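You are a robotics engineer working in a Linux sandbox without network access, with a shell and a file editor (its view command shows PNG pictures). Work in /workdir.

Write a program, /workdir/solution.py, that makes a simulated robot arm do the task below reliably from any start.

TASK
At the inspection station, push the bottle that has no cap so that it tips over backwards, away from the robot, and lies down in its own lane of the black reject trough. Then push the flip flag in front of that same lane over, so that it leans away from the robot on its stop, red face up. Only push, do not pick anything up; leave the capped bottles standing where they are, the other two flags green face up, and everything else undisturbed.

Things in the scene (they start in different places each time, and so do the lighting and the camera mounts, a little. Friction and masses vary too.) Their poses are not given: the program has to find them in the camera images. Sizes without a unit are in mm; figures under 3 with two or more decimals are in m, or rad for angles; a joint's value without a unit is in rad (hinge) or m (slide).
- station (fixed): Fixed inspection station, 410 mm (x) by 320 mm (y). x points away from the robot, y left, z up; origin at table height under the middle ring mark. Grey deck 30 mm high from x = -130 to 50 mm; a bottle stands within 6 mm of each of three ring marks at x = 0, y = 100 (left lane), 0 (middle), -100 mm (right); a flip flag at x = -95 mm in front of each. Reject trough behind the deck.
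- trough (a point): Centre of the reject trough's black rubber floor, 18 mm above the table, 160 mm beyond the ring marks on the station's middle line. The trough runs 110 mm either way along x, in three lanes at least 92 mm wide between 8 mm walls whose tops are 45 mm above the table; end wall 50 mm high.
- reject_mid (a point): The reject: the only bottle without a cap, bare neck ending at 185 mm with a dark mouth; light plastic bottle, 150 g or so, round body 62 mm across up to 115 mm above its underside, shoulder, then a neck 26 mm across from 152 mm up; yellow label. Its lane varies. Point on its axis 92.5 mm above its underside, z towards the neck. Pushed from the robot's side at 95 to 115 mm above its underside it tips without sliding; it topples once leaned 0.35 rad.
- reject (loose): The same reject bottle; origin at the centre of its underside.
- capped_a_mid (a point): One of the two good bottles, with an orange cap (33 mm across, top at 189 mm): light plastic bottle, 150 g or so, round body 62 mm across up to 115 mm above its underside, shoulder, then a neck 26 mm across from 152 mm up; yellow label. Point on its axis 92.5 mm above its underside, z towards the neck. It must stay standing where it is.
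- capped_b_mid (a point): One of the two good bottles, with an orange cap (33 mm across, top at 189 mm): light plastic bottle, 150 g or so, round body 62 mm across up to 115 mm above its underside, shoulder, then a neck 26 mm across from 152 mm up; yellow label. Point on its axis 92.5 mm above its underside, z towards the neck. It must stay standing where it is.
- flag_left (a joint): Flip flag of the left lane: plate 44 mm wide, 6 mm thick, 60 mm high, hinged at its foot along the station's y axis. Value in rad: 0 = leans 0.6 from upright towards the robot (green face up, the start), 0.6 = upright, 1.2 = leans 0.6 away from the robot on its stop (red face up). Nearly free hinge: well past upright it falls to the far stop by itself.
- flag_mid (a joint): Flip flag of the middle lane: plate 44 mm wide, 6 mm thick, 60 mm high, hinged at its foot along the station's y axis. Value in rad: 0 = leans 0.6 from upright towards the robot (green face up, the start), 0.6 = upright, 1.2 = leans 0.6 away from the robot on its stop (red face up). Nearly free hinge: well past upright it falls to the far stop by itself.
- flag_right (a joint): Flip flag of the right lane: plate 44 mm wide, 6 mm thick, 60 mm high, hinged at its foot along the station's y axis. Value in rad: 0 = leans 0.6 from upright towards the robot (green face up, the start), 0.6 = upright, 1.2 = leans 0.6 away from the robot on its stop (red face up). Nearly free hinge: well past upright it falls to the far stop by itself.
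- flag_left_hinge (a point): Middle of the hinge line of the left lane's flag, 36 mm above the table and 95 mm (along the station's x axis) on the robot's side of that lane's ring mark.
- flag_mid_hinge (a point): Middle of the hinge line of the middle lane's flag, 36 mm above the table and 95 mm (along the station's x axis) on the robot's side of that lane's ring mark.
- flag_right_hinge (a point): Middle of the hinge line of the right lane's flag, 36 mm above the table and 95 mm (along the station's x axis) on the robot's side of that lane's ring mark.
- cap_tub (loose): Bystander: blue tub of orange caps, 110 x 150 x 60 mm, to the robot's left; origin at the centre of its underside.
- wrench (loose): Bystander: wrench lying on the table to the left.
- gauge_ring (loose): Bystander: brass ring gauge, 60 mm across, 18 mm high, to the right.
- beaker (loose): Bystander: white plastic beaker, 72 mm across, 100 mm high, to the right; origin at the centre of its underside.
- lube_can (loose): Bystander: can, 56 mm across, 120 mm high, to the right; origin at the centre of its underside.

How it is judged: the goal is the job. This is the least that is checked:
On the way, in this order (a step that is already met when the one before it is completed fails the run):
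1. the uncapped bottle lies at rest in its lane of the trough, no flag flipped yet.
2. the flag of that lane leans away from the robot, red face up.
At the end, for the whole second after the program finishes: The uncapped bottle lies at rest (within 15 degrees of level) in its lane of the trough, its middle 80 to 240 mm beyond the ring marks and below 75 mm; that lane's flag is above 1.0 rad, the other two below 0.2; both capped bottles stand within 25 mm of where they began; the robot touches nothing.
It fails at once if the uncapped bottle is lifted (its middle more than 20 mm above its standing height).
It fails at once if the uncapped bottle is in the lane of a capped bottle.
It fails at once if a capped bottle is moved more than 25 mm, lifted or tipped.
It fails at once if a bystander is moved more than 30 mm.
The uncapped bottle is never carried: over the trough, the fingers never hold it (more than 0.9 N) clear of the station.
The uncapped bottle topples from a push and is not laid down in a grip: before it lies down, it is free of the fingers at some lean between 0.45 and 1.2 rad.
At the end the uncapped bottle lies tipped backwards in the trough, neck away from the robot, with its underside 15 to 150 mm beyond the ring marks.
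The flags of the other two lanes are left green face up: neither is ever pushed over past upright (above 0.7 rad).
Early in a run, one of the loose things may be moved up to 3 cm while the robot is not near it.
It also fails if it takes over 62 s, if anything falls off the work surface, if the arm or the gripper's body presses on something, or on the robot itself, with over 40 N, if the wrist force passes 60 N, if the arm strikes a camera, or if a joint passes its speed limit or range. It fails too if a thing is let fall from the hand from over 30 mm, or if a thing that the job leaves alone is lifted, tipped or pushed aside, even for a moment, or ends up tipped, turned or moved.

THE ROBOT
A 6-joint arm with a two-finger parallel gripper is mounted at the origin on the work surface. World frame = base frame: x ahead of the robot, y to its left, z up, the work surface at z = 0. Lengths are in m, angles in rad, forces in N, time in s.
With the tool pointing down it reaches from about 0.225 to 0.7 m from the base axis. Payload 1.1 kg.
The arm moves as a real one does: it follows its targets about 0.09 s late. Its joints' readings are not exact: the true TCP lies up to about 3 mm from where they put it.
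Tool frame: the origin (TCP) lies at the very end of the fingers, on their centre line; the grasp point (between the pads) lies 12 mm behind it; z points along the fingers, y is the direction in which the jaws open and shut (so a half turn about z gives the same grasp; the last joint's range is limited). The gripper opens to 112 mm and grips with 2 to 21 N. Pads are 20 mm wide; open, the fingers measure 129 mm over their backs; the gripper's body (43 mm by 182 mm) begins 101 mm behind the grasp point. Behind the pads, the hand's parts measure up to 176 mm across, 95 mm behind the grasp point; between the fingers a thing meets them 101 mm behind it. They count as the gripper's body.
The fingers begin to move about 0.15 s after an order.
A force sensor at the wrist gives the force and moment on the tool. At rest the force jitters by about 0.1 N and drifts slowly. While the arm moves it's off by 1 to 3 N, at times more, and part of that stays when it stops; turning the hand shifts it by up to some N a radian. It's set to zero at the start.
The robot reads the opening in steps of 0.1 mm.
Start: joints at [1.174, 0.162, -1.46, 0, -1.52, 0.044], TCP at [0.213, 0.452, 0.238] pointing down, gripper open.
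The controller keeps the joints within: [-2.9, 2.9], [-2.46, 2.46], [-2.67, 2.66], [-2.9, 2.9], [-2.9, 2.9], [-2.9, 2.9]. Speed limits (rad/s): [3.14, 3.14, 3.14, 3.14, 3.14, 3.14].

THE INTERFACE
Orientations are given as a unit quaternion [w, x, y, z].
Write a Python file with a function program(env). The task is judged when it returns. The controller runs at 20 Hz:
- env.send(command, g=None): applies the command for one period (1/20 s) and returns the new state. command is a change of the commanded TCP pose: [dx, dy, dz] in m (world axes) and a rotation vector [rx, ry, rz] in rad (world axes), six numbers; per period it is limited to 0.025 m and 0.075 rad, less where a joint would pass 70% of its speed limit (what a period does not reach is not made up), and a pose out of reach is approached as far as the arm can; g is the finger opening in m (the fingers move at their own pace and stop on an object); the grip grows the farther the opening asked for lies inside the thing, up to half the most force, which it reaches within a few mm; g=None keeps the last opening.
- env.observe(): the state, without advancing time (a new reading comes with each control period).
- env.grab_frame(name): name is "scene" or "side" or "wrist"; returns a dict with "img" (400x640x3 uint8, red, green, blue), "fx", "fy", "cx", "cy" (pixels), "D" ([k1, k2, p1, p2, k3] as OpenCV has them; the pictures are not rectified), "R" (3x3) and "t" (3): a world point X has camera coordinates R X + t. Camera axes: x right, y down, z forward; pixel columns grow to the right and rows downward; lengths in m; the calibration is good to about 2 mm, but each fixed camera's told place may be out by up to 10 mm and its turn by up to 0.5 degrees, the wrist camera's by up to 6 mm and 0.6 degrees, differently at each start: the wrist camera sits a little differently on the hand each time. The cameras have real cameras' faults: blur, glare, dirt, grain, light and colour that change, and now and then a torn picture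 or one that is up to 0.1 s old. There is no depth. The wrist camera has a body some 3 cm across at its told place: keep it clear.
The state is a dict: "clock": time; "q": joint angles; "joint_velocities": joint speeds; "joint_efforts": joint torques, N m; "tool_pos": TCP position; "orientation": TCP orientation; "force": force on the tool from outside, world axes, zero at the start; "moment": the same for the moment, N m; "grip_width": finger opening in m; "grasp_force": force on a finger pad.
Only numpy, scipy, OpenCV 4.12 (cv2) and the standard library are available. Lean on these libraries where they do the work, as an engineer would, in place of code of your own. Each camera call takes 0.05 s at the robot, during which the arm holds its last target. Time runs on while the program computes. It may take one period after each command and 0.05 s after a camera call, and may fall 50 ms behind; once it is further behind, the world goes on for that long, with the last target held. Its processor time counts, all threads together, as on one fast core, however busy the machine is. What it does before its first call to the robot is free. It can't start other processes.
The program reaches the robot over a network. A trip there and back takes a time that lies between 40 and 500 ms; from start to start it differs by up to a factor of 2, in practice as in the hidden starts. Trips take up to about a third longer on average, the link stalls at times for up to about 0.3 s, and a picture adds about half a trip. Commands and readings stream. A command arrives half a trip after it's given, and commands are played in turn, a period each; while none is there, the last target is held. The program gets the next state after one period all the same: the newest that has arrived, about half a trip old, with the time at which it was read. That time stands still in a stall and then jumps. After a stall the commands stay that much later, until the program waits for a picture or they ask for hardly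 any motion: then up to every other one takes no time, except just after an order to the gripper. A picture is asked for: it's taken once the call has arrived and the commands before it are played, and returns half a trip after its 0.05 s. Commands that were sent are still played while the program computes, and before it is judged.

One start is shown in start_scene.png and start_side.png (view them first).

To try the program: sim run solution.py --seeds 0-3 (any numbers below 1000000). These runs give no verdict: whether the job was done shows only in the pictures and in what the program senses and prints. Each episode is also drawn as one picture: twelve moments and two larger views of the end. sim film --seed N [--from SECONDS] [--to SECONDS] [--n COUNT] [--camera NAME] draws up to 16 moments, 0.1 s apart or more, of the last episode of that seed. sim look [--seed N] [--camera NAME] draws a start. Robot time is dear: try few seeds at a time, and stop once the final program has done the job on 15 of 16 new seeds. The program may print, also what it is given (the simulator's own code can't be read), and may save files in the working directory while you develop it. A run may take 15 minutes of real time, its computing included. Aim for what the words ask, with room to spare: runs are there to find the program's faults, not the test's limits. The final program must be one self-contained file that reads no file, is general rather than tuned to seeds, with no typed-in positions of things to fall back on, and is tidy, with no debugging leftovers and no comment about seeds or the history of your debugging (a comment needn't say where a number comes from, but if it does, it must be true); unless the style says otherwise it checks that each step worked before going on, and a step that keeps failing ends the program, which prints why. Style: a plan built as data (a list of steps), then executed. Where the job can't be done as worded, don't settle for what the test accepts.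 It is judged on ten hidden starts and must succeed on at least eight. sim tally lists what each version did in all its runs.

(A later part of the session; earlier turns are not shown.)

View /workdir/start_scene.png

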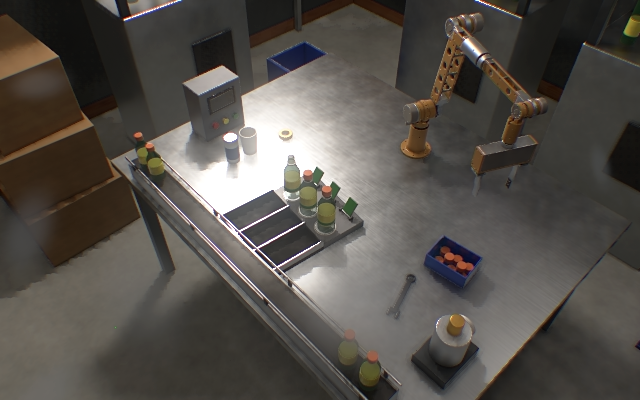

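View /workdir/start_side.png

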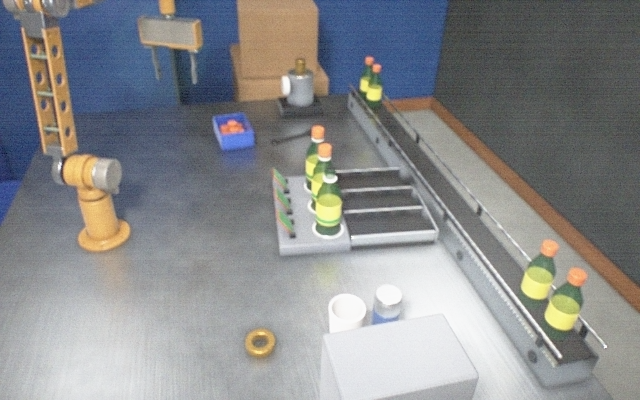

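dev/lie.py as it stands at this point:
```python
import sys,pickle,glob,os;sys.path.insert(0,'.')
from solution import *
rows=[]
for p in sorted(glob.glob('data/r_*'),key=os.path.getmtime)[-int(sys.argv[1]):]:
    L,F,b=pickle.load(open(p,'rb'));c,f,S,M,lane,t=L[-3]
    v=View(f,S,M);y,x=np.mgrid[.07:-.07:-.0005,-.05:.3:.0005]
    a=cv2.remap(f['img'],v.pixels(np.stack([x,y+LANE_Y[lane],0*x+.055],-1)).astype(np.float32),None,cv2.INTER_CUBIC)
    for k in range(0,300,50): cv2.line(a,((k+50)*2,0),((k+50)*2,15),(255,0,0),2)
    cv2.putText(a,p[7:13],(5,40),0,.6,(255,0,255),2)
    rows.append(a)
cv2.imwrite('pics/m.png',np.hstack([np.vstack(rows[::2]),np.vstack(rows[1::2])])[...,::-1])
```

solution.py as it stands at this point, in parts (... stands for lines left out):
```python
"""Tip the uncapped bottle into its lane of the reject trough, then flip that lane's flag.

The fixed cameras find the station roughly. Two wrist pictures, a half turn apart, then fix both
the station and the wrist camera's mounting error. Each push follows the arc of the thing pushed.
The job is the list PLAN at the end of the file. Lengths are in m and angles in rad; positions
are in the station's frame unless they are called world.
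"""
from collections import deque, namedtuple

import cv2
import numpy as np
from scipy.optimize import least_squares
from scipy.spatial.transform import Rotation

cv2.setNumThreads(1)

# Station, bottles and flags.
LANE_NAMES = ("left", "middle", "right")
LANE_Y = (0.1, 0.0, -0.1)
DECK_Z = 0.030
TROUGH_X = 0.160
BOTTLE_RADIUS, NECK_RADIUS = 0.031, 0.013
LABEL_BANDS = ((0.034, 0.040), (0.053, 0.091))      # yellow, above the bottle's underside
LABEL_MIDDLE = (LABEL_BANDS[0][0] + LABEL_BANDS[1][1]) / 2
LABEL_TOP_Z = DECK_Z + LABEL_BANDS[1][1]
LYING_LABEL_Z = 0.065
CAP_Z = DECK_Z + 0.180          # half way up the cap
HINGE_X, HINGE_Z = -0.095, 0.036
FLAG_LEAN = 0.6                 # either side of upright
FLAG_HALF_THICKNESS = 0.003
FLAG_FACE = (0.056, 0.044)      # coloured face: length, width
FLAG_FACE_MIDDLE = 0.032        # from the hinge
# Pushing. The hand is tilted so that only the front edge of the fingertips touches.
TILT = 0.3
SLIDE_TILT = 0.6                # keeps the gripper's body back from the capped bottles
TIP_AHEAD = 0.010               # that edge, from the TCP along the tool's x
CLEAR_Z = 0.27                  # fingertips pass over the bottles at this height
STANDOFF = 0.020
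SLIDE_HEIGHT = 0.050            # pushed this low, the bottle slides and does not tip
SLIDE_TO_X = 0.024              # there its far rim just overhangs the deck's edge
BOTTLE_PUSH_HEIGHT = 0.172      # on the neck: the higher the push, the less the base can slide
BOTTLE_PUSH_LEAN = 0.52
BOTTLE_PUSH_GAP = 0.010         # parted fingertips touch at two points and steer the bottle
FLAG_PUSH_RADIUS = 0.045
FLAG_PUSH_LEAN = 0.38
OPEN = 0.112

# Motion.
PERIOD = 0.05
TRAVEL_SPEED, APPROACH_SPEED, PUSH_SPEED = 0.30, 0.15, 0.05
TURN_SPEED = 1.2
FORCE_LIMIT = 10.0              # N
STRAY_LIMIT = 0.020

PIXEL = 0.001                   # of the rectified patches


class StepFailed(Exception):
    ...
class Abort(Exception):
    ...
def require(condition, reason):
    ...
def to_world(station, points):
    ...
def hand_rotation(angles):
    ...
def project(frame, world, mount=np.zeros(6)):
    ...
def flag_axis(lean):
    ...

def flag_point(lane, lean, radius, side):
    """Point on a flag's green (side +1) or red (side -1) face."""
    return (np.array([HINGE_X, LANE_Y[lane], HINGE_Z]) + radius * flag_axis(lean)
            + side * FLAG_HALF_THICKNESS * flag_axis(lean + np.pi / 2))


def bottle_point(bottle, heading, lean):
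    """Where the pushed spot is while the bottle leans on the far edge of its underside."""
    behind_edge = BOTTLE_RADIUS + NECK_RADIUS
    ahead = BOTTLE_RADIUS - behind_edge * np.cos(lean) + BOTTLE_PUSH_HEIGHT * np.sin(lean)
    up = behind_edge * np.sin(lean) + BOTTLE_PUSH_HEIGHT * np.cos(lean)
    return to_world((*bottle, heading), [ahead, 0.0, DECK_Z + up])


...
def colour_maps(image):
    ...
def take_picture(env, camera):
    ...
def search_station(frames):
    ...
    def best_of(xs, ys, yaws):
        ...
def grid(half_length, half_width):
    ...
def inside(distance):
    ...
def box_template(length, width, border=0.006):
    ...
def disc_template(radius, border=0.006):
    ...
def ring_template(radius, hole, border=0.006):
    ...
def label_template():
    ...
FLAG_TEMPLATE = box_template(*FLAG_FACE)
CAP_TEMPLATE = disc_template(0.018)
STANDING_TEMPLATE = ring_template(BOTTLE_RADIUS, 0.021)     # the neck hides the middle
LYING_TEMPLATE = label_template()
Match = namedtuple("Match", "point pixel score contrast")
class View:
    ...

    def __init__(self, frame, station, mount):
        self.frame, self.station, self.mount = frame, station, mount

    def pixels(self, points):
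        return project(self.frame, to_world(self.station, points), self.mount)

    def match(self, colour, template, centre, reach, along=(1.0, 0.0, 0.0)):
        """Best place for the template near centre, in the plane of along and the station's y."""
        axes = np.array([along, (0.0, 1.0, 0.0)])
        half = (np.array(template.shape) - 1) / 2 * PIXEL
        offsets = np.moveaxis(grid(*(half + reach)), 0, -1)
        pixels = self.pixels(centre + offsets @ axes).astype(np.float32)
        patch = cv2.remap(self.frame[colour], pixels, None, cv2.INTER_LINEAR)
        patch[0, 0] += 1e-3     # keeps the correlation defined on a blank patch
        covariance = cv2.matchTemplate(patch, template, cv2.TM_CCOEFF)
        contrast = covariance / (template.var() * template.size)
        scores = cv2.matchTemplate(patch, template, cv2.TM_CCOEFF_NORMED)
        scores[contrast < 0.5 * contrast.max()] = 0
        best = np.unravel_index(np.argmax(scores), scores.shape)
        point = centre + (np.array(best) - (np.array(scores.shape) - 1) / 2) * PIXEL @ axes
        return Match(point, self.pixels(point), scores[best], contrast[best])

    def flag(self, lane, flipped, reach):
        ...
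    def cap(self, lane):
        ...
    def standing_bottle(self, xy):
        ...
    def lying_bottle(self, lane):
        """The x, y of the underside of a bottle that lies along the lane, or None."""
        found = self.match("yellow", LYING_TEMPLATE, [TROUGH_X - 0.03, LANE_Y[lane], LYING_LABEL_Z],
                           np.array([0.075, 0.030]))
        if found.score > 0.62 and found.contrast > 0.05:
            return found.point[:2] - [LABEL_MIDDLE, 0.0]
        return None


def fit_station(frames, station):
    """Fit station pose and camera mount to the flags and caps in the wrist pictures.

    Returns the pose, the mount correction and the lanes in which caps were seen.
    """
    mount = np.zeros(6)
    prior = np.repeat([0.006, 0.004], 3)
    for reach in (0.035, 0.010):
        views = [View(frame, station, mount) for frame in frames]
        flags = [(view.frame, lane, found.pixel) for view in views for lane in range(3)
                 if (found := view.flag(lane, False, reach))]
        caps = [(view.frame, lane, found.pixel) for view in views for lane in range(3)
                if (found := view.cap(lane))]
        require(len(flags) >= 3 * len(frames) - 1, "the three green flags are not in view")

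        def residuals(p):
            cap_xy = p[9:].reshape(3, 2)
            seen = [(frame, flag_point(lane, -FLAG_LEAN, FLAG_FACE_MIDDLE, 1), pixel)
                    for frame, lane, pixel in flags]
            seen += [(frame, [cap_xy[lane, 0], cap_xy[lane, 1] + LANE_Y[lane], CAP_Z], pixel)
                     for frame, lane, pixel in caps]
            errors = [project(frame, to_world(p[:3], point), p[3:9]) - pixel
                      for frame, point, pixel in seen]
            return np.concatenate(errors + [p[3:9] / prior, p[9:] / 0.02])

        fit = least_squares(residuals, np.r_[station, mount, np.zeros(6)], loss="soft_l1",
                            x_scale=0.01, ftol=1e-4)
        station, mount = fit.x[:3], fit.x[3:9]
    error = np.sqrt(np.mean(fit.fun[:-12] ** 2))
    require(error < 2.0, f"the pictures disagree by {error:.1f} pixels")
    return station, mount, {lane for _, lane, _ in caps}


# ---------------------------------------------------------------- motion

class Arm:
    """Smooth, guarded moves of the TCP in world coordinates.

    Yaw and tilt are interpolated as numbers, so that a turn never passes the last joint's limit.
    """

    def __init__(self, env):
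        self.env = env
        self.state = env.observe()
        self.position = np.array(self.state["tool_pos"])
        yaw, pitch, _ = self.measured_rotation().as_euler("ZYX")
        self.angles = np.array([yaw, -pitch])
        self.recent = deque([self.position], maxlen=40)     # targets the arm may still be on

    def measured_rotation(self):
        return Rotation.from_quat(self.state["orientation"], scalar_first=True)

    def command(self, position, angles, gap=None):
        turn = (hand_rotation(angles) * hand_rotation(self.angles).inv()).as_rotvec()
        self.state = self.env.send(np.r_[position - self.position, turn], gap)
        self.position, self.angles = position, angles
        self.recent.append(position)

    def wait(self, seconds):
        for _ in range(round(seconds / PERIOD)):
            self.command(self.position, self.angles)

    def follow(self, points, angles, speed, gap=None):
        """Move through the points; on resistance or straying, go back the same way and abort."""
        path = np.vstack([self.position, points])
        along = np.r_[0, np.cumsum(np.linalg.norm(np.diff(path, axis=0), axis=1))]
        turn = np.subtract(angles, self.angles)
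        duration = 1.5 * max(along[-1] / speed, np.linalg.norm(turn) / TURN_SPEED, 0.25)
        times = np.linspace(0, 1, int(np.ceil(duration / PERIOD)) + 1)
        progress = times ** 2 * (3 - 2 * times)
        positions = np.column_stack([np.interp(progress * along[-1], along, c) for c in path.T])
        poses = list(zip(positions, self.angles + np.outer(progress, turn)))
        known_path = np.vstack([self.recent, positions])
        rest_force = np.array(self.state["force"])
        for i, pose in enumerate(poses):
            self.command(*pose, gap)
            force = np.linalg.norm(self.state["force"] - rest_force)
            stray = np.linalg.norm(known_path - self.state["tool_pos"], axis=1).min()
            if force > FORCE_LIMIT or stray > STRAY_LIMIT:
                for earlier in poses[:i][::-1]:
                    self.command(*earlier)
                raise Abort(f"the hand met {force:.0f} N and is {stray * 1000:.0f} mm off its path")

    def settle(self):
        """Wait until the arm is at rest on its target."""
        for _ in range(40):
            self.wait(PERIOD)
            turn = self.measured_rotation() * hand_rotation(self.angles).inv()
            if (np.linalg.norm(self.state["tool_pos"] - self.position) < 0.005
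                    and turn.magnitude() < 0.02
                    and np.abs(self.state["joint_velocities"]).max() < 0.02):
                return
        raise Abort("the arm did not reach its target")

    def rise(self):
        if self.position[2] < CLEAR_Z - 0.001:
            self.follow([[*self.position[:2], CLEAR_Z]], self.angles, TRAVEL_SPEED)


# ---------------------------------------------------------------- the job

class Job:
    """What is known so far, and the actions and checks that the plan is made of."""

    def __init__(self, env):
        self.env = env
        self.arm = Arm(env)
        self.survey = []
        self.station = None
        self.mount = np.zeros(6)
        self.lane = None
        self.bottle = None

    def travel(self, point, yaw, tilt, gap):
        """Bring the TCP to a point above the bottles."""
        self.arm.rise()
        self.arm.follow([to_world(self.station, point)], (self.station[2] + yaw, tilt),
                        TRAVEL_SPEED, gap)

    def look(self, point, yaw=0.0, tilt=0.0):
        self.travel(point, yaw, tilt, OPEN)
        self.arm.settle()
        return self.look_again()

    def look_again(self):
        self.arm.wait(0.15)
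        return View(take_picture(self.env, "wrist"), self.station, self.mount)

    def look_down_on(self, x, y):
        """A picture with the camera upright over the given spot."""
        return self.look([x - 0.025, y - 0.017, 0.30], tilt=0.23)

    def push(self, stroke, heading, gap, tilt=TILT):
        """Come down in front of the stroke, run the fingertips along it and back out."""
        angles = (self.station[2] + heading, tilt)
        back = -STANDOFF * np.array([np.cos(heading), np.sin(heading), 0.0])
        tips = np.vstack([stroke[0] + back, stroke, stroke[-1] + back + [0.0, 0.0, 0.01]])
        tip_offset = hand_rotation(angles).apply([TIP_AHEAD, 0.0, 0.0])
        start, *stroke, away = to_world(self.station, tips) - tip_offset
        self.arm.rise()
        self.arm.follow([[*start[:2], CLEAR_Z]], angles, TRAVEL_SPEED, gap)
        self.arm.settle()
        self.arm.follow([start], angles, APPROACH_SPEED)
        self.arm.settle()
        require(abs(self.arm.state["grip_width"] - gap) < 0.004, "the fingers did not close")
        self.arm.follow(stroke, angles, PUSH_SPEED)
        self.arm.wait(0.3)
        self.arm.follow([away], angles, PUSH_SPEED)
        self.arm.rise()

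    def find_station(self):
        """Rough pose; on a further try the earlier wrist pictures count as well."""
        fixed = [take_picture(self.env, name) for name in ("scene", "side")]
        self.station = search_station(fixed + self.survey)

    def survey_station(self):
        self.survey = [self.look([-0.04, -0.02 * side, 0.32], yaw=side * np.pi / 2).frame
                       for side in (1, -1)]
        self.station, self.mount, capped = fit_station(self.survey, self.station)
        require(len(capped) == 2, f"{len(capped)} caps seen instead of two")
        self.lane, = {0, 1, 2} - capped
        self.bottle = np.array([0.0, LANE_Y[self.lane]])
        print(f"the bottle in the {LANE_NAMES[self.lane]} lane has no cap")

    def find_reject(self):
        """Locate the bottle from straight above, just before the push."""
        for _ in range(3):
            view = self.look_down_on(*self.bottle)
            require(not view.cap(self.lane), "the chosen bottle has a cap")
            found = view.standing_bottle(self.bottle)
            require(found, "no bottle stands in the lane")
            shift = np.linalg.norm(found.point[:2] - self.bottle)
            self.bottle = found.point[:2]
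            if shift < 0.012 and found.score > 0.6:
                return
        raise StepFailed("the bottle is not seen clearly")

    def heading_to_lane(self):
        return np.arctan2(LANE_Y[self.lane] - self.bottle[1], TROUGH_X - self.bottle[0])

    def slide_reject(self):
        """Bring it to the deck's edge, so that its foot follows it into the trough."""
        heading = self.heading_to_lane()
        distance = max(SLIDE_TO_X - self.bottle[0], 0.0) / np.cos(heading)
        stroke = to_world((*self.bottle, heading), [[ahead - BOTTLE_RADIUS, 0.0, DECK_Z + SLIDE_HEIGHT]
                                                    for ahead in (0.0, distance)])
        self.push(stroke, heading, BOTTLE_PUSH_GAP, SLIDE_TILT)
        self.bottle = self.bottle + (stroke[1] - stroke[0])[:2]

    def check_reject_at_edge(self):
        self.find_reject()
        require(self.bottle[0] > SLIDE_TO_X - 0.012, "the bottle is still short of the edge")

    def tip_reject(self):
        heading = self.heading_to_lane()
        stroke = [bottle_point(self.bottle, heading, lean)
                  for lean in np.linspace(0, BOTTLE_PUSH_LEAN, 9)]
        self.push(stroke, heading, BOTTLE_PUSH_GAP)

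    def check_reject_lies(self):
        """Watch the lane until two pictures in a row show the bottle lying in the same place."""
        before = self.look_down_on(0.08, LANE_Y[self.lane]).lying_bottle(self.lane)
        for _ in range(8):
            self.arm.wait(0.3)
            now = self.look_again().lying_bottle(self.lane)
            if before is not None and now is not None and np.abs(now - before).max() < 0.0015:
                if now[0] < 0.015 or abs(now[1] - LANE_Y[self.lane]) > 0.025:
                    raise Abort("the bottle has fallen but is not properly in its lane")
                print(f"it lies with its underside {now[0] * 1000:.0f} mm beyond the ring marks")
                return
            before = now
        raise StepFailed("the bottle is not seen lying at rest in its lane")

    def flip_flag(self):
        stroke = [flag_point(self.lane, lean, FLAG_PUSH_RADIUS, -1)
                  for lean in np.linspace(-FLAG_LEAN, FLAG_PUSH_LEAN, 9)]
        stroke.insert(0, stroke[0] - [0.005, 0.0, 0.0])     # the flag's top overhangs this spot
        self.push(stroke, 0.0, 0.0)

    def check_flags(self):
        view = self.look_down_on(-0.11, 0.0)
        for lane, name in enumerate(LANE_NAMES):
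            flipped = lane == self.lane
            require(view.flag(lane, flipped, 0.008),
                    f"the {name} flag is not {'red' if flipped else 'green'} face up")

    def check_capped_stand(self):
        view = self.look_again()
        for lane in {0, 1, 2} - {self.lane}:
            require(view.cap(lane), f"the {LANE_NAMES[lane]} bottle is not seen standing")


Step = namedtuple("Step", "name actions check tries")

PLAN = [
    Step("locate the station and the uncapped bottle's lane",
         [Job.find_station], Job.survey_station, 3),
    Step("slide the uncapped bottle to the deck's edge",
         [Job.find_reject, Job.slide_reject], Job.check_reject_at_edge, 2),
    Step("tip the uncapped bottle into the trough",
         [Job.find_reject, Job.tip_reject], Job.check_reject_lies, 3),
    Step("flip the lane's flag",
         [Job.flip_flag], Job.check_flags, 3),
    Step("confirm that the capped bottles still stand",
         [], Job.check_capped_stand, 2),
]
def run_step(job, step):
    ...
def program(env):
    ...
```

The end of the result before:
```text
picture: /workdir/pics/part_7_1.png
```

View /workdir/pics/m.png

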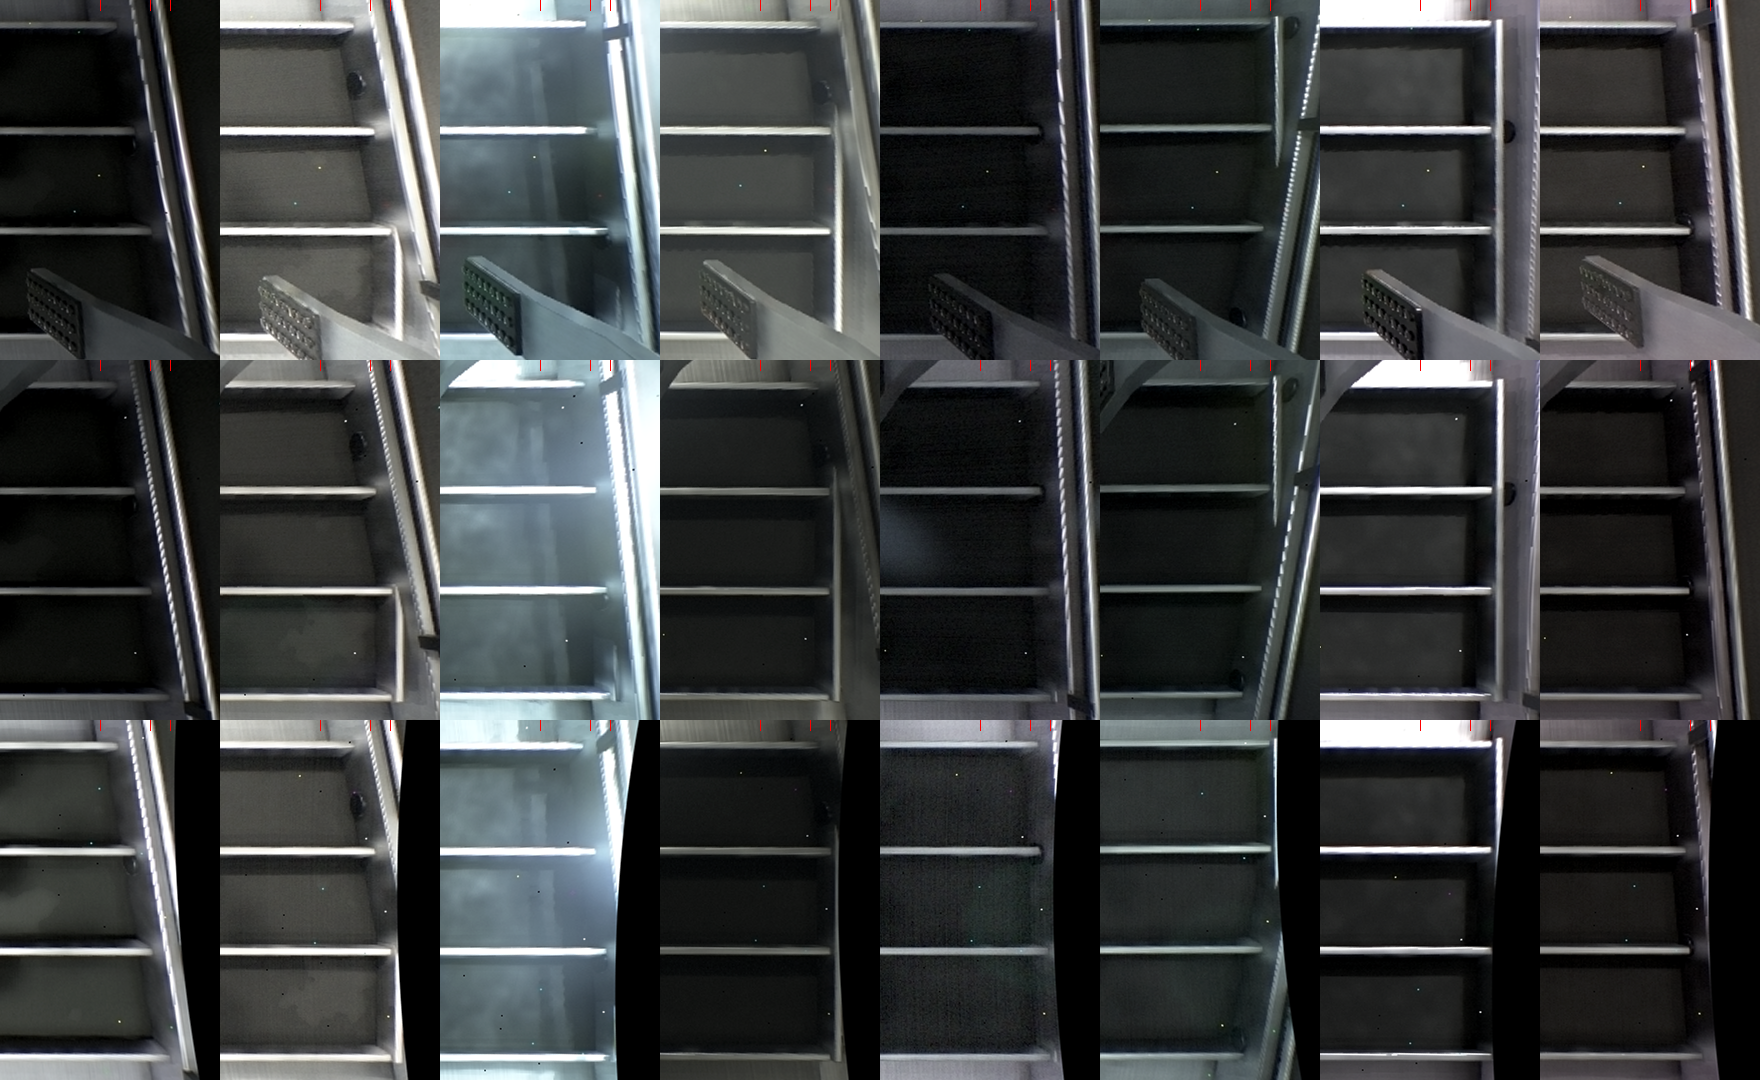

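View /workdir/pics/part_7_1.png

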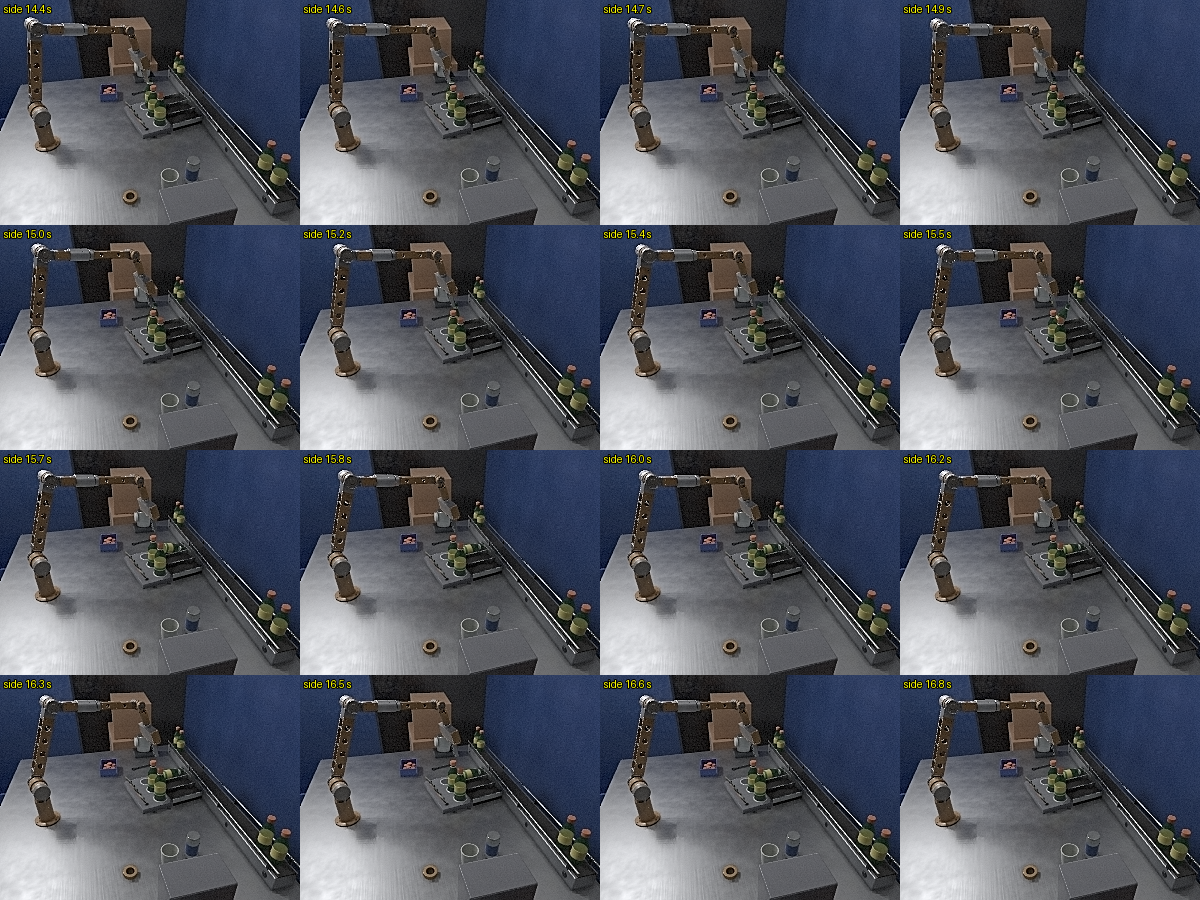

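```bash
cd /workdir; sim film --seed 1 --from 13.6 --to 15.9 --n 4 --camera scene; sim film --seed 1 --from 13.6 --to 15.9 --n 16 --camera wrist;  sim film --seed 1 --from 15.3 --to 15.6 --n 4 --camera scene
```

View /workdir/pics/part_9_1.png

View /workdir/pics/part_10_1.png

```text
picture: /workdir/pics/part_8_1.png
picture: /workdir/pics/part_9_1.png
picture: /workdir/pics/part_10_1.png
```

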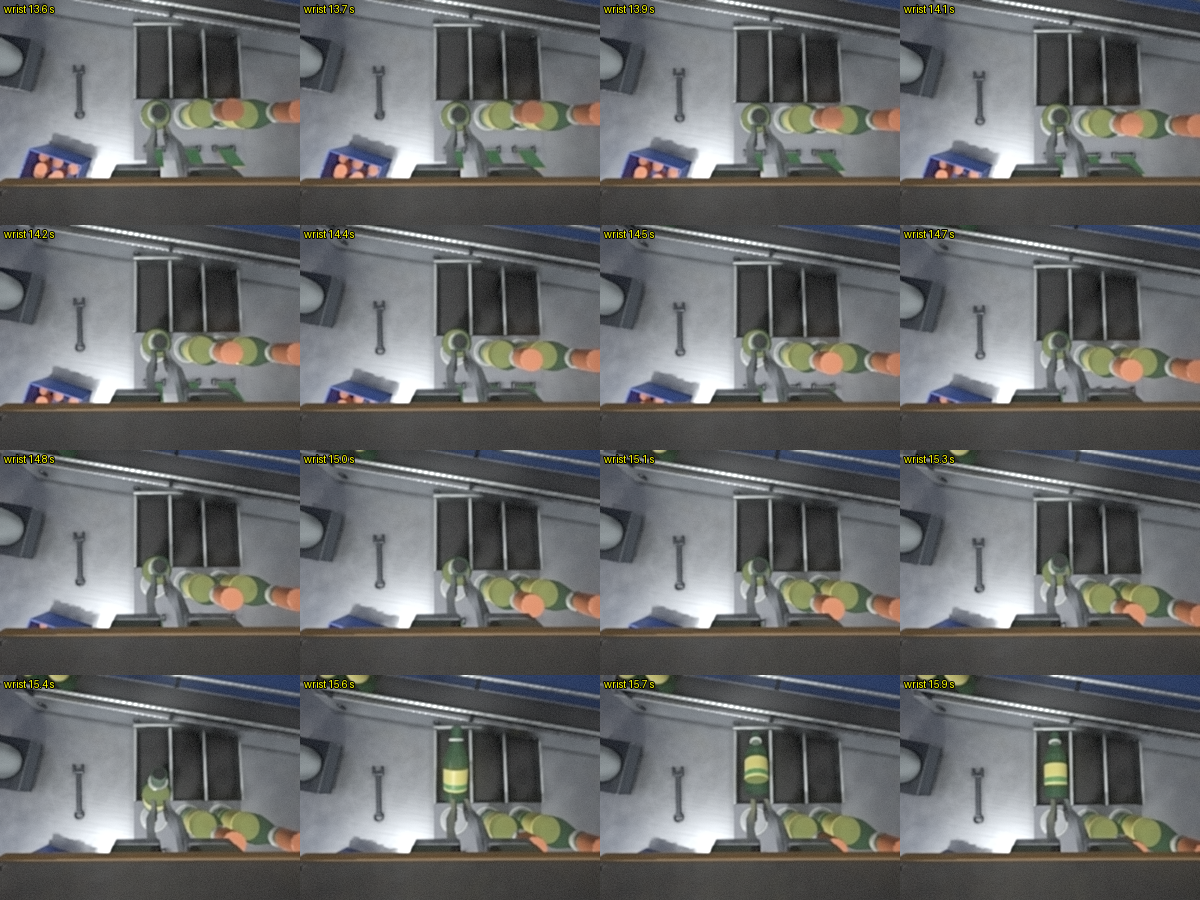

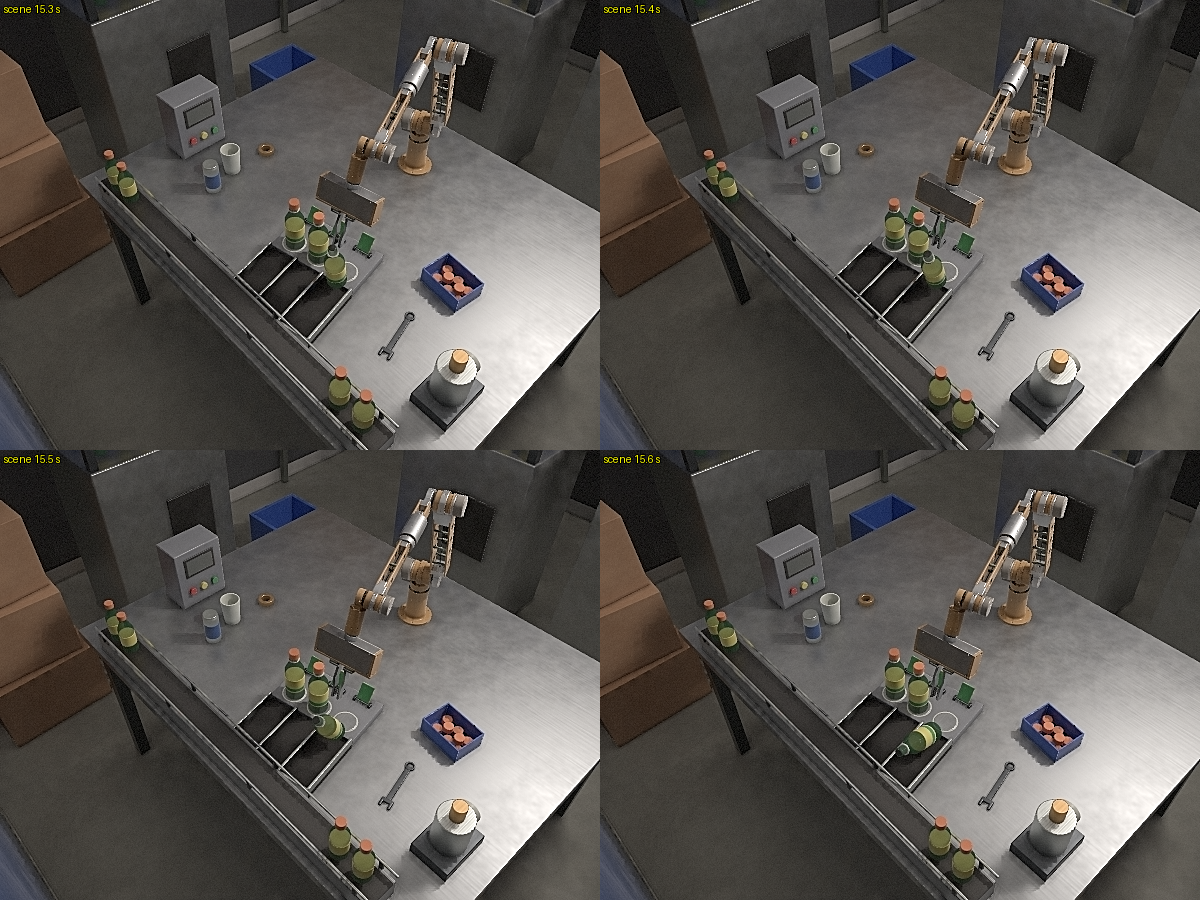

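```bash
cd /workdir; cat > dev/plane.py <<'E'
import numpy as np, itertools
# planar bottle, unit mass, penalty contacts; finger follows a smoothstep along a line
cases=list(itertools.product([.05,.12,.2,.3],[0,.012],[.12,.15,.18,.22,.27,.35,.5]))
V,RISE,MU=np.array(cases).T; n=len(V)
x=np.zeros(n);z=np.full(n,.085);th=np.zeros(n);vx=x*0;vz=x*0;w=x*0;I=.05**2
L=.111;T=1.5*L/V;dt=4e-5;t=0;done=np.zeros(n,bool);out=np.zeros((n,2));reach=np.full(n,np.nan)
while not done.all() and t<5:
    c,s=np.cos(th),np.sin(th);Fx=x*0;Fz=x*0-9.81;M=x*0
    for a in(-.031,.031):
        rx=a*c-.085*s;rz=-a*s-.085*c
        N=np.maximum(0,-(z+rz)*4e4-200*(vz-w*rx))*(z+rz<0);f=-MU*N*np.tanh((vx+w*rz)/.002)
        Fx+=f;Fz+=N;M+=f*rz-N*rx
    u=np.clip(t/T,0,1);p=u*u*(3-2*u)*L;pv=6*u*(1-u)*L/T
    k=RISE/.04*((p>.01)&(p<.05));fx=-.033+p;fz=.172-RISE/2+np.clip(p-.01,0,.04)*RISE/.04
    rx,rz=fx-x,fz-z;pen=rx*c-rz*s+.013;dvx=pv-(vx+w*rz);dvz=pv*k-(vz-w*rx)
    N=np.maximum(0,pen*4e3+60*(dvx*c-dvz*s))*(pen>0)*(th<.7);f=1.0*N*np.tanh((dvx*s+dvz*c)/.003)
    gx,gz=N*c+f*s,-N*s+f*c;Fx+=gx;Fz+=gz;M+=gx*rz-gz*rx
    vx+=Fx*dt;vz+=Fz*dt;w+=M/I*dt;x+=vx*dt;z+=vz*dt;th+=w*dt;t+=dt
    m=np.isnan(reach)&(z+.1*c-.013*s<.05);reach[m]=(x+.1*s+.013*c)[m]
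    m=~done&(th>1.57);out[m,0]=(x-.085*s)[m];done|=m
for i in range(0,n,7): print(cases[i][:2],'foot',np.round(out[i:i+7,0]*1e3),'neck at conveyor top',np.round(reach[i:i+7]*1e3))
E
python3 dev/plane.py
```

```text
(0.05, 0) foot [ 0.  0. 19. 22. 28. 32. 33.] neck at conveyor top [ nan  nan 199. 201. 206. 210. 210.]
(0.05, 0.012) foot [ 0.  0. 15. 22. 27. 32. 33.] neck at conveyor top [ nan  nan 195. 201. 206. 210. 210.]
(0.12, 0) foot [ 0.  0. 15. 21. 27. 32. 32.] neck at conveyor top [ nan  nan 195. 200. 205. 210. 210.]
(0.12, 0.012) foot [ 0. 10. 15. 21. 27. 32. 32.] neck at conveyor top [ nan 191. 195. 200. 205. 210. 210.]
(0.2, 0) foot [ 0. 13. 16. 22. 27. 32. 32.] neck at conveyor top [ nan 193. 195. 201. 206. 210. 210.]
(0.2, 0.012) foot [ 9. 10. 15. 21. 27. 32. 32.] neck at conveyor top [190. 190. 195. 200. 205. 210. 210.]
(0.3, 0) foot [13. 13. 17. 23. 28. 32. 32.] neck at conveyor top [194. 193. 197. 202. 206. 210. 210.]
(0.3, 0.012) foot [ 6. 11. 16. 22. 28. 32. 32.] neck at conveyor top [187. 191. 196. 201. 206. 209. 210.]
```

```bash
cd /workdir; python3 - <<'E'
s=open('solution.py').read()
def rep(a,b):
    global s
    assert a in s,a
    s=s.replace(a,b)
rep('''the station and the wrist camera's mounting error. Each push follows the arc of the thing pushed.
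The job is the list PLAN at the end of the file. Lengths are in m and angles in rad; positions
are in the station's frame unless they are called world.''','''the station and the wrist camera's mounting error. The bottle is slid towards the deck's edge, as
far as the free length of its lane allows, and toppled by a push on its neck.

The job is the list PLAN at the end of the file. Lengths are in m and angles in rad; positions
are in the station's frame unless they are called world.''')
rep('''TROUGH_X = 0.160
''','''TROUGH_X, TROUGH_END_X = 0.160, 0.270
WALL_Y = (0.156, 0.05, -0.05, -0.156)
WALL_Z = 0.045
BOTTLE_LENGTH = 0.185
''')
a=s.index('SLIDE_TO_X ='); b=s.index('BOTTLE_PUSH_LEAN')
s=s[:a]+'''OVER_EDGE_X = 0.024             # tipped from here, the whole bottle drops into the trough ...
OVER_EDGE_ROOM = 0.262          # ... which takes a lane that is free up to here
SHORT_OF_EDGE_X = 0.013         # tipped from here, its foot stays on the deck's edge
NECK_PUSH_HEIGHTS = (0.167, 0.175)  # high and rising, so that the base does not slide
'''+s[b:]
rep('''TRAVEL_SPEED, APPROACH_SPEED, PUSH_SPEED = 0.30, 0.15, 0.05
''','''TRAVEL_SPEED, APPROACH_SPEED, PUSH_SPEED = 0.30, 0.15, 0.05
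TIP_SPEED = 0.20                # on a slippery deck a slow push only slides the bottle
''')
rep('''    ahead = BOTTLE_RADIUS - behind_edge * np.cos(lean) + BOTTLE_PUSH_HEIGHT * np.sin(lean)
    up = behind_edge * np.sin(lean) + BOTTLE_PUSH_HEIGHT * np.cos(lean)
''','''    height = np.interp(lean, (0.0, 0.2), NECK_PUSH_HEIGHTS)
    ahead = BOTTLE_RADIUS - behind_edge * np.cos(lean) + height * np.sin(lean)
    up = behind_edge * np.sin(lean) + height * np.cos(lean)
''')
rep('def bottle_point(','def neck_point(');rep('[bottle_point(','[neck_point(')
rep('"""Where the pushed spot is while','"""Where to touch the neck while')
rep('''        pixels = self.pixels(centre + offsets @ axes).astype(np.float32)
        patch = cv2.remap(self.frame[colour], pixels, None, cv2.INTER_LINEAR)
''','''        patch = self.sample(colour, centre + offsets @ axes)
''')
rep('''    def match(self''','''    def sample(self, colour, points):
        """A colour map's values at a two-dimensional array of points."""
        return cv2.remap(self.frame[colour], self.pixels(points).astype(np.float32), None,
                         cv2.INTER_LINEAR)

    def match(self''')
rep('''        return None


def fit_station''','''        return None

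    def lane_end(self, lane):
        """The x up to which the lane is free, from where the bright tops of its walls end.

        The conveyor behind the station can cut the trough short.
        """
        xs = np.arange(TROUGH_X - 0.01, TROUGH_END_X + PIXEL / 2, PIXEL)
        ends = []
        for wall_y in WALL_Y[lane:lane + 2]:
            inwards = np.sign(LANE_Y[lane] - wall_y) * np.array([-0.002, 0, 0.002, 0.01, 0.012, 0.014])
            light = self.sample("light", np.stack(
                np.broadcast_arrays(xs, wall_y + inwards[:, None], WALL_Z), -1))
            ridge = gaussian_filter1d(light[:3].mean(0) - light[3:].mean(0), 1.5)
            usual = np.median(ridge[xs < TROUGH_X + 0.04])
            require(usual > 0.02, "the lane's walls are not seen")
            faded = xs[(ridge < 0.4 * usual) & (xs > TROUGH_X + 0.035)]
            ends.append(faded[0] if len(faded) else TROUGH_END_X)
        return np.interp(0.35, (0, 1), sorted(ends))    # allows for the neck's width


def fit_station''')
rep('from scipy.optimize','from scipy.ndimage import gaussian_filter1d\nfrom scipy.optimize')
rep('''        self.bottle = None
''','''        self.bottle = None
        self.lane_end = None
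        self.tip_from_x = None
''')
rep('[x - 0.025, y - 0.017, 0.30], tilt=0.23)','[x - 0.011, y - 0.017, 0.30], tilt=TILT)')
rep('with the camera upright over','with the camera straight over')
rep('gap, tilt=TILT):','gap, tilt=TILT, speed=PUSH_SPEED):')
rep('self.arm.follow(stroke, angles, PUSH_SPEED)','self.arm.follow(stroke, angles, speed)')
rep('self.push(stroke, heading, BOTTLE_PUSH_GAP)','self.push(stroke, heading, BOTTLE_PUSH_GAP, speed=TIP_SPEED)')
rep('above, just before the push.','above.')
a=s.index('    def slide_reject'); b=s.index('    def tip_reject')
s=s[:a]+'''    def choose_tipping_spot(self):
        """As far forward as still lets the neck come down short of the lane's end."""
        self.lane_end = self.look_again().lane_end(self.lane)
        if self.lane_end >= OVER_EDGE_ROOM:
            self.tip_from_x = OVER_EDGE_X
        else:
            self.tip_from_x = min(SHORT_OF_EDGE_X,
                                  self.lane_end - BOTTLE_LENGTH - BOTTLE_RADIUS - 0.003)
        print(f"its lane is free up to {self.lane_end * 1000:.0f} mm beyond the ring marks")

    def slide_reject(self):
        heading = self.heading_to_lane()
        distance = (self.tip_from_x - self.bottle[0]) / np.cos(heading)
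        if distance < 0.003:
            return
        stroke = to_world((*self.bottle, heading),
                          [[ahead - BOTTLE_RADIUS, 0.0, DECK_Z + SLIDE_HEIGHT]
                           for ahead in (0.0, distance)])
        self.push(stroke, heading, BOTTLE_PUSH_GAP, tilt=SLIDE_TILT)
        self.bottle = self.bottle + (stroke[1] - stroke[0])[:2]

    def check_reject_slid(self):
        self.find_reject()
        require(self.bottle[0] > self.tip_from_x - 0.006, "the bottle has not slid far enough")

'''+s[b:]
rep('''    Step("slide the uncapped bottle to the deck's edge",
         [Job.find_reject, Job.slide_reject], Job.check_reject_at_edge, 2),''','''    Step("slide the uncapped bottle to where it will be tipped",
         [Job.find_reject, Job.choose_tipping_spot, Job.slide_reject], Job.check_reject_slid, 3),''')
rep('''                if now[0] < 0.015 or abs(now[1] - LANE_Y[self.lane]) > 0.025:
                    raise Abort("the bottle has fallen but is not properly in its lane")
                print(f"it lies with its underside {now[0] * 1000:.0f} mm beyond the ring marks")
                return
            before = now
        raise StepFailed("the bottle is not seen lying at rest in its lane")
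''','''                break
            before = now
        else:
            raise StepFailed("the bottle is not seen lying at rest in its lane")
        print(f"it lies with its underside {now[0] * 1000:.0f} mm beyond the ring marks")
        if now[0] < 0.015 or abs(now[1] - LANE_Y[self.lane]) > 0.025:
            raise Abort("the bottle has fallen but is not properly in its lane")
        if now[0] + BOTTLE_LENGTH > self.lane_end + 0.003:
            print("warning: its neck may be resting on the lane's end")
''')
open('solution.py','w').write(s)
E
cat > dev/t4.py <<'E'
import sys,pickle,glob;sys.path.insert(0,'.')
from solution import *
for p in sorted(glob.glob('data/r_*')):
    L,F,b=pickle.load(open(p,'rb'));_,_,S,M,lane,t=L[-3];o=[]
    for i in (3,4):
        f=L[i][1];f.update(colour_maps(f['img']))
        for l in range(3):
            try:o.append(round(View(f,S,M).lane_end(l)*1000))
            except StepFailed:o.append(None)
    print(p,lane,o,[round(1000*(.85-S[0]+np.sin(S[2])*y)/np.cos(S[2])) for y in LANE_Y])
E
python3 dev/t4.py
```

```text
data/r_398660.pkl 0 [221, 241, 255, 223, 240, 257] [219, 235, 251]
data/r_399646.pkl 1 [242, 261, 270, 247, 261, 270] [237, 255, 274]
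data/r_408923.pkl 2 [248, 259, 266, 246, 258, 268] [243, 253, 263]
data/r_410527.pkl 1 [259, 268, 268, 260, 269, 270] [260, 277, 293]
data/r_416489.pkl 1 [258, 262, 267, 257, 262, 266] [253, 257, 261]
data/r_437870.pkl 0 [267, 263, 249, 269, 263, 249] [280, 262, 244]
data/r_441960.pkl 2 [270, 270, 267, 270, 270, 270] [288, 284, 281]
data/r_446582.pkl 1 [240, 246, 252, 240, 247, 252] [233, 242, 250]
```

```bash
cd /workdir; cat solution.py dev/tail.py > dev/logged.py; (sim run dev/logged.py --seeds 1; sim run dev/logged.py --seeds 4-5; sim run dev/logged.py --seeds 7) | grep -v -e 'green (' -e 'red (' ; python3 dev/lie.py 4
```

View /workdir/pics/m.png

```text
seed 1: ran (36.24 s, 0.21 s of it while the program computed)
  peaks (forces smoothed over 0.04 s; joint_speed as a share of its limit): {'wrist_N': 2.32, 'joint_speed': 0.59}
  printed:
    the bottle in the left lane has no cap
    done: locate the station and the uncapped bottle's lane
        yellow (75, 75) [ -2. 100. 121.] 0.87 0.25
    its lane is free up to 269 mm beyond the ring marks
        yellow (75, 75) [ 22.  98. 121.] 0.89 0.26
    done: slide the uncapped bottle to where it will be tipped
        yellow (75, 75) [ 22.  98. 121.] 0.88 0.25
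        yellow (77, 79) [139.  97.  65.] 0.84 0.27
        yellow (77, 79) [139.  98.  65.] 0.84 0.27
    it lies with its underside 77 mm beyond the ring marks
    done: tip the uncapped bottle into the trough
    done: flip the lane's flag
    done: confirm that the capped bottles still stand
    437870 [0.5921 0.1    0.1807] [ 0.0012 -0.0047 -0.0006 -0.0019  0.0041  0.0008] [0.022 0.098] [0.1, 0.2, 3.9, 8.3, 10.9, 11.2, 18.7, 19.5, 24.9, 25.5, 34.7, 34.9]
seed 1 drawn, picture: /workdir/pics/film_19_1.png
1 run
seed 4: ran (30.49 s, 0.28 s of it while the program computed)
  peaks (forces smoothed over 0.04 s; joint_speed as a share of its limit): {'wrist_N': 1.56, 'joint_speed': 0.39}
  printed:
    the bottle in the left lane has no cap
    done: locate the station and the uncapped bottle's lane
        yellow (75, 75) [  2.  98. 121.] 0.9 0.22
    its lane is free up to 223 mm beyond the ring marks
        yellow (75, 75) [  2.  98. 121.] 0.91 0.23
    done: slide the uncapped bottle to where it will be tipped
        yellow (75, 75) [  2.  98. 121.] 0.91 0.23
        yellow (77, 79) [ 94. 100.  65.] 0.88 0.28
        yellow (77, 79) [ 94. 100.  65.] 0.88 0.28
    it lies with its underside 32 mm beyond the ring marks
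    done: tip the uncapped bottle into the trough
    done: flip the lane's flag
    done: confirm that the capped bottles still stand
    398660 [ 0.618   0.0047 -0.1573] [-0.0001 -0.0011 -0.0004  0.0009 -0.001   0.0035] [0.002 0.098] [0.1, 0.3, 4.5, 9.1, 11.9, 12.2, 13.0, 13.8, 19.1, 19.7, 28.8, 29.2]
seed 5: ran (35.69 s, 0.23 s of it while the program computed)
  peaks (forces smoothed over 0.04 s; joint_speed as a share of its limit): {'wrist_N': 2.46, 'joint_speed': 0.58}
  printed:
    the bottle in the middle lane has no cap
    done: locate the station and the uncapped bottle's lane
        yellow (75, 75) [ -4.   4. 121.] 0.94 0.37
    its lane is free up to 247 mm beyond the ring marks
        yellow (75, 75) [ 12.   3. 121.] 0.95 0.36
    done: slide the uncapped bottle to where it will be tipped
        yellow (75, 75) [ 12.   3. 121.] 0.95 0.36
        yellow (77, 79) [102.   1.  65.] 0.85 0.3
        yellow (77, 79) [102.   1.  65.] 0.85 0.31
    it lies with its underside 40 mm beyond the ring marks
    done: tip the uncapped bottle into the trough
    done: flip the lane's flag
    done: confirm that the capped bottles still stand
    446582 [ 0.6093  0.0692 -0.0852] [ 0.0041  0.0002 -0.0003  0.0027 -0.0024  0.0009] [0.012  0.0026] [0.1, 0.2, 4.0, 8.4, 11.0, 11.2, 18.5, 19.3, 24.6, 25.2, 34.1, 34.4]
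seed 4 drawn, picture: /workdir/pics/film_21_4.png
seed 5 drawn, picture: /workdir/pics/film_21_5.png
2 run
seed 7: ran (36.4 s, 0.21 s of it while the program computed)
  peaks (forces smoothed over 0.04 s; joint_speed as a share of its limit): {'wrist_N': 3.03, 'joint_speed': 0.58}
  printed:
    the bottle in the right lane has no cap
    done: locate the station and the uncapped bottle's lane
        yellow (75, 75) [  -3. -101.  121.] 0.96 0.31
    its lane is free up to 268 mm beyond the ring marks
        yellow (75, 75) [  22. -102.  121.] 0.98 0.33
    done: slide the uncapped bottle to where it will be tipped
        yellow (75, 75) [  22. -102.  121.] 0.97 0.31
        yellow (77, 79) [ 134. -109.   65.] 0.83 0.18
        yellow (77, 79) [ 134. -108.   65.] 0.83 0.19
    it lies with its underside 72 mm beyond the ring marks
    done: tip the uncapped bottle into the trough
    done: flip the lane's flag
    done: confirm that the capped bottles still stand
    408923 [ 0.5983  0.0895 -0.1003] [-0.0016 -0.0005 -0.0001  0.      0.0017 -0.0007] [ 0.022  -0.1018] [0.1, 0.2, 3.9, 8.3, 11.0, 11.3, 19.1, 19.9, 25.2, 25.8, 34.8, 35.1]
seed 7 drawn, picture: /workdir/pics/film_22_7.png
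1 run
```

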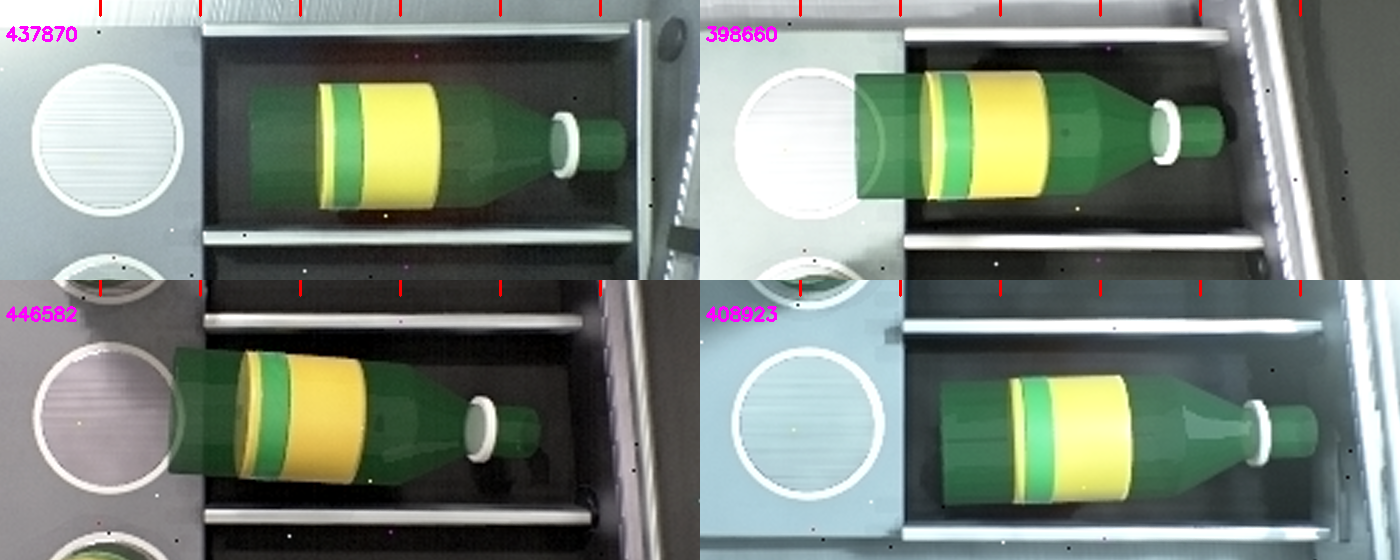

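```bash
cd /workdir; cat > dev/t5.py <<'E'
import sys,pickle,glob;sys.path.insert(0,'.')
from solution import *
np.set_printoptions(precision=1,suppress=True,linewidth=200)
for p in sorted(glob.glob('data/r_*')):
    L,F,b=pickle.load(open(p,'rb'));_,_,S,M,lane,t=L[-1]
    stray=max(np.linalg.norm(F[max(0,i-40):i+1,7:10]-F[i,1:4],axis=1).min() for i in range(len(F)))
    df=max(np.linalg.norm(F[max(0,i-80):i+1,4:7]-F[i,4:7],axis=1).max() for i in range(len(F)))
    dt=np.diff(F[:,0]);v=np.abs(np.diff(F[:,10:],axis=0))/np.maximum(dt,.045)[:,None];i,j=np.unravel_index(v.argmax(),v.shape)
    caps=[]
    for k in (4,-1):
        f=L[k][1];f.update(colour_maps(f['img']));caps.append([ (m.point[:2]*1000 if (m:=View(f,S,M).cap(l)) else None) for l in range(3) if l!=lane])
    print(p,'stray %.1f dF %.1f'%(stray*1e3,df),'joint',j+1,'%.2f at %.1f'%(v.max()/3.14,F[i,0]),caps)
E
python3 dev/t5.py; (cat solution.py dev/tail.py; echo "OVER_EDGE_ROOM=1") > dev/forced.py; sim run dev/forced.py --seeds 1 | grep -v -e 'green (' -e 'red ('; sim film --seed 1 --from 15.6 --to 16.4 --n 2 --camera side
```

```text
data/r_398660.pkl stray 7.7 dF 5.3 joint 6 0.39 at 6.8 [[array([ 5., -1.]), array([  0., -93.])], [array([5., 0.]), array([  0., -99.])]]
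data/r_399646.pkl stray 6.5 dF 4.2 joint 6 0.39 at 6.7 [[array([  4., 103.]), array([   4., -104.])], [array([  4., 103.]), array([   4., -104.])]]
data/r_408923.pkl stray 5.3 dF 7.8 joint 3 0.57 at 18.5 [[array([-1., 99.]), array([3., 1.])], [array([ -2., 104.]), array([6., 0.])]]
data/r_410527.pkl stray 7.1 dF 4.4 joint 6 0.41 at 10.3 [[array([  2., 103.]), array([ -1., -99.])], [array([  4., 104.]), array([   1., -100.])]]
data/r_416489.pkl stray 5.9 dF 3.9 joint 3 0.51 at 19.1 [[array([  6., 104.]), array([ -4., -99.])], [array([  8., 103.]), array([ -2., -98.])]]
data/r_437870.pkl stray 7.0 dF 5.9 joint 3 0.58 at 18.0 [[array([ 1., -4.]), array([  -2., -102.])], [array([ 3., -2.]), array([  1., -98.])]]
data/r_441960.pkl stray 6.7 dF 4.7 joint 6 0.46 at 10.6 [[array([ -3., 106.]), array([4., 0.])], [array([  0., 102.]), array([ 7., -2.])]]
data/r_446582.pkl stray 7.9 dF 6.7 joint 3 0.57 at 17.8 [[array([ -3., 101.]), array([  0., -96.])], [array([ -1., 102.]), array([  1., -97.])]]
seed 1: ran (35.99 s, 0.21 s of it while the program computed)
  peaks (forces smoothed over 0.04 s; joint_speed as a share of its limit): {'wrist_N': 2.32, 'joint_speed': 0.58}
  printed:
    the bottle in the left lane has no cap
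    done: locate the station and the uncapped bottle's lane
        yellow (75, 75) [ -2. 100. 121.] 0.87 0.25
    its lane is free up to 269 mm beyond the ring marks
        yellow (75, 75) [ 11.  98. 121.] 0.89 0.25
    done: slide the uncapped bottle to where it will be tipped
        yellow (75, 75) [ 12.  99. 121.] 0.88 0.25
        yellow (77, 79) [100.  91.  65.] 0.79 0.26
        yellow (77, 79) [100.  91.  65.] 0.8 0.26
    it lies with its underside 38 mm beyond the ring marks
    done: tip the uncapped bottle into the trough
    done: flip the lane's flag
    done: confirm that the capped bottles still stand
    437870 [0.5921 0.1    0.1807] [ 0.0012 -0.0047 -0.0006 -0.0019  0.0041  0.0008] [0.012 0.099] [0.1, 0.2, 3.9, 8.3, 10.9, 11.2, 18.4, 19.3, 24.6, 25.2, 34.4, 34.7]
seed 1 drawn, picture: /workdir/pics/film_23_1.png
1 run
picture: /workdir/pics/part_11_1.png
```

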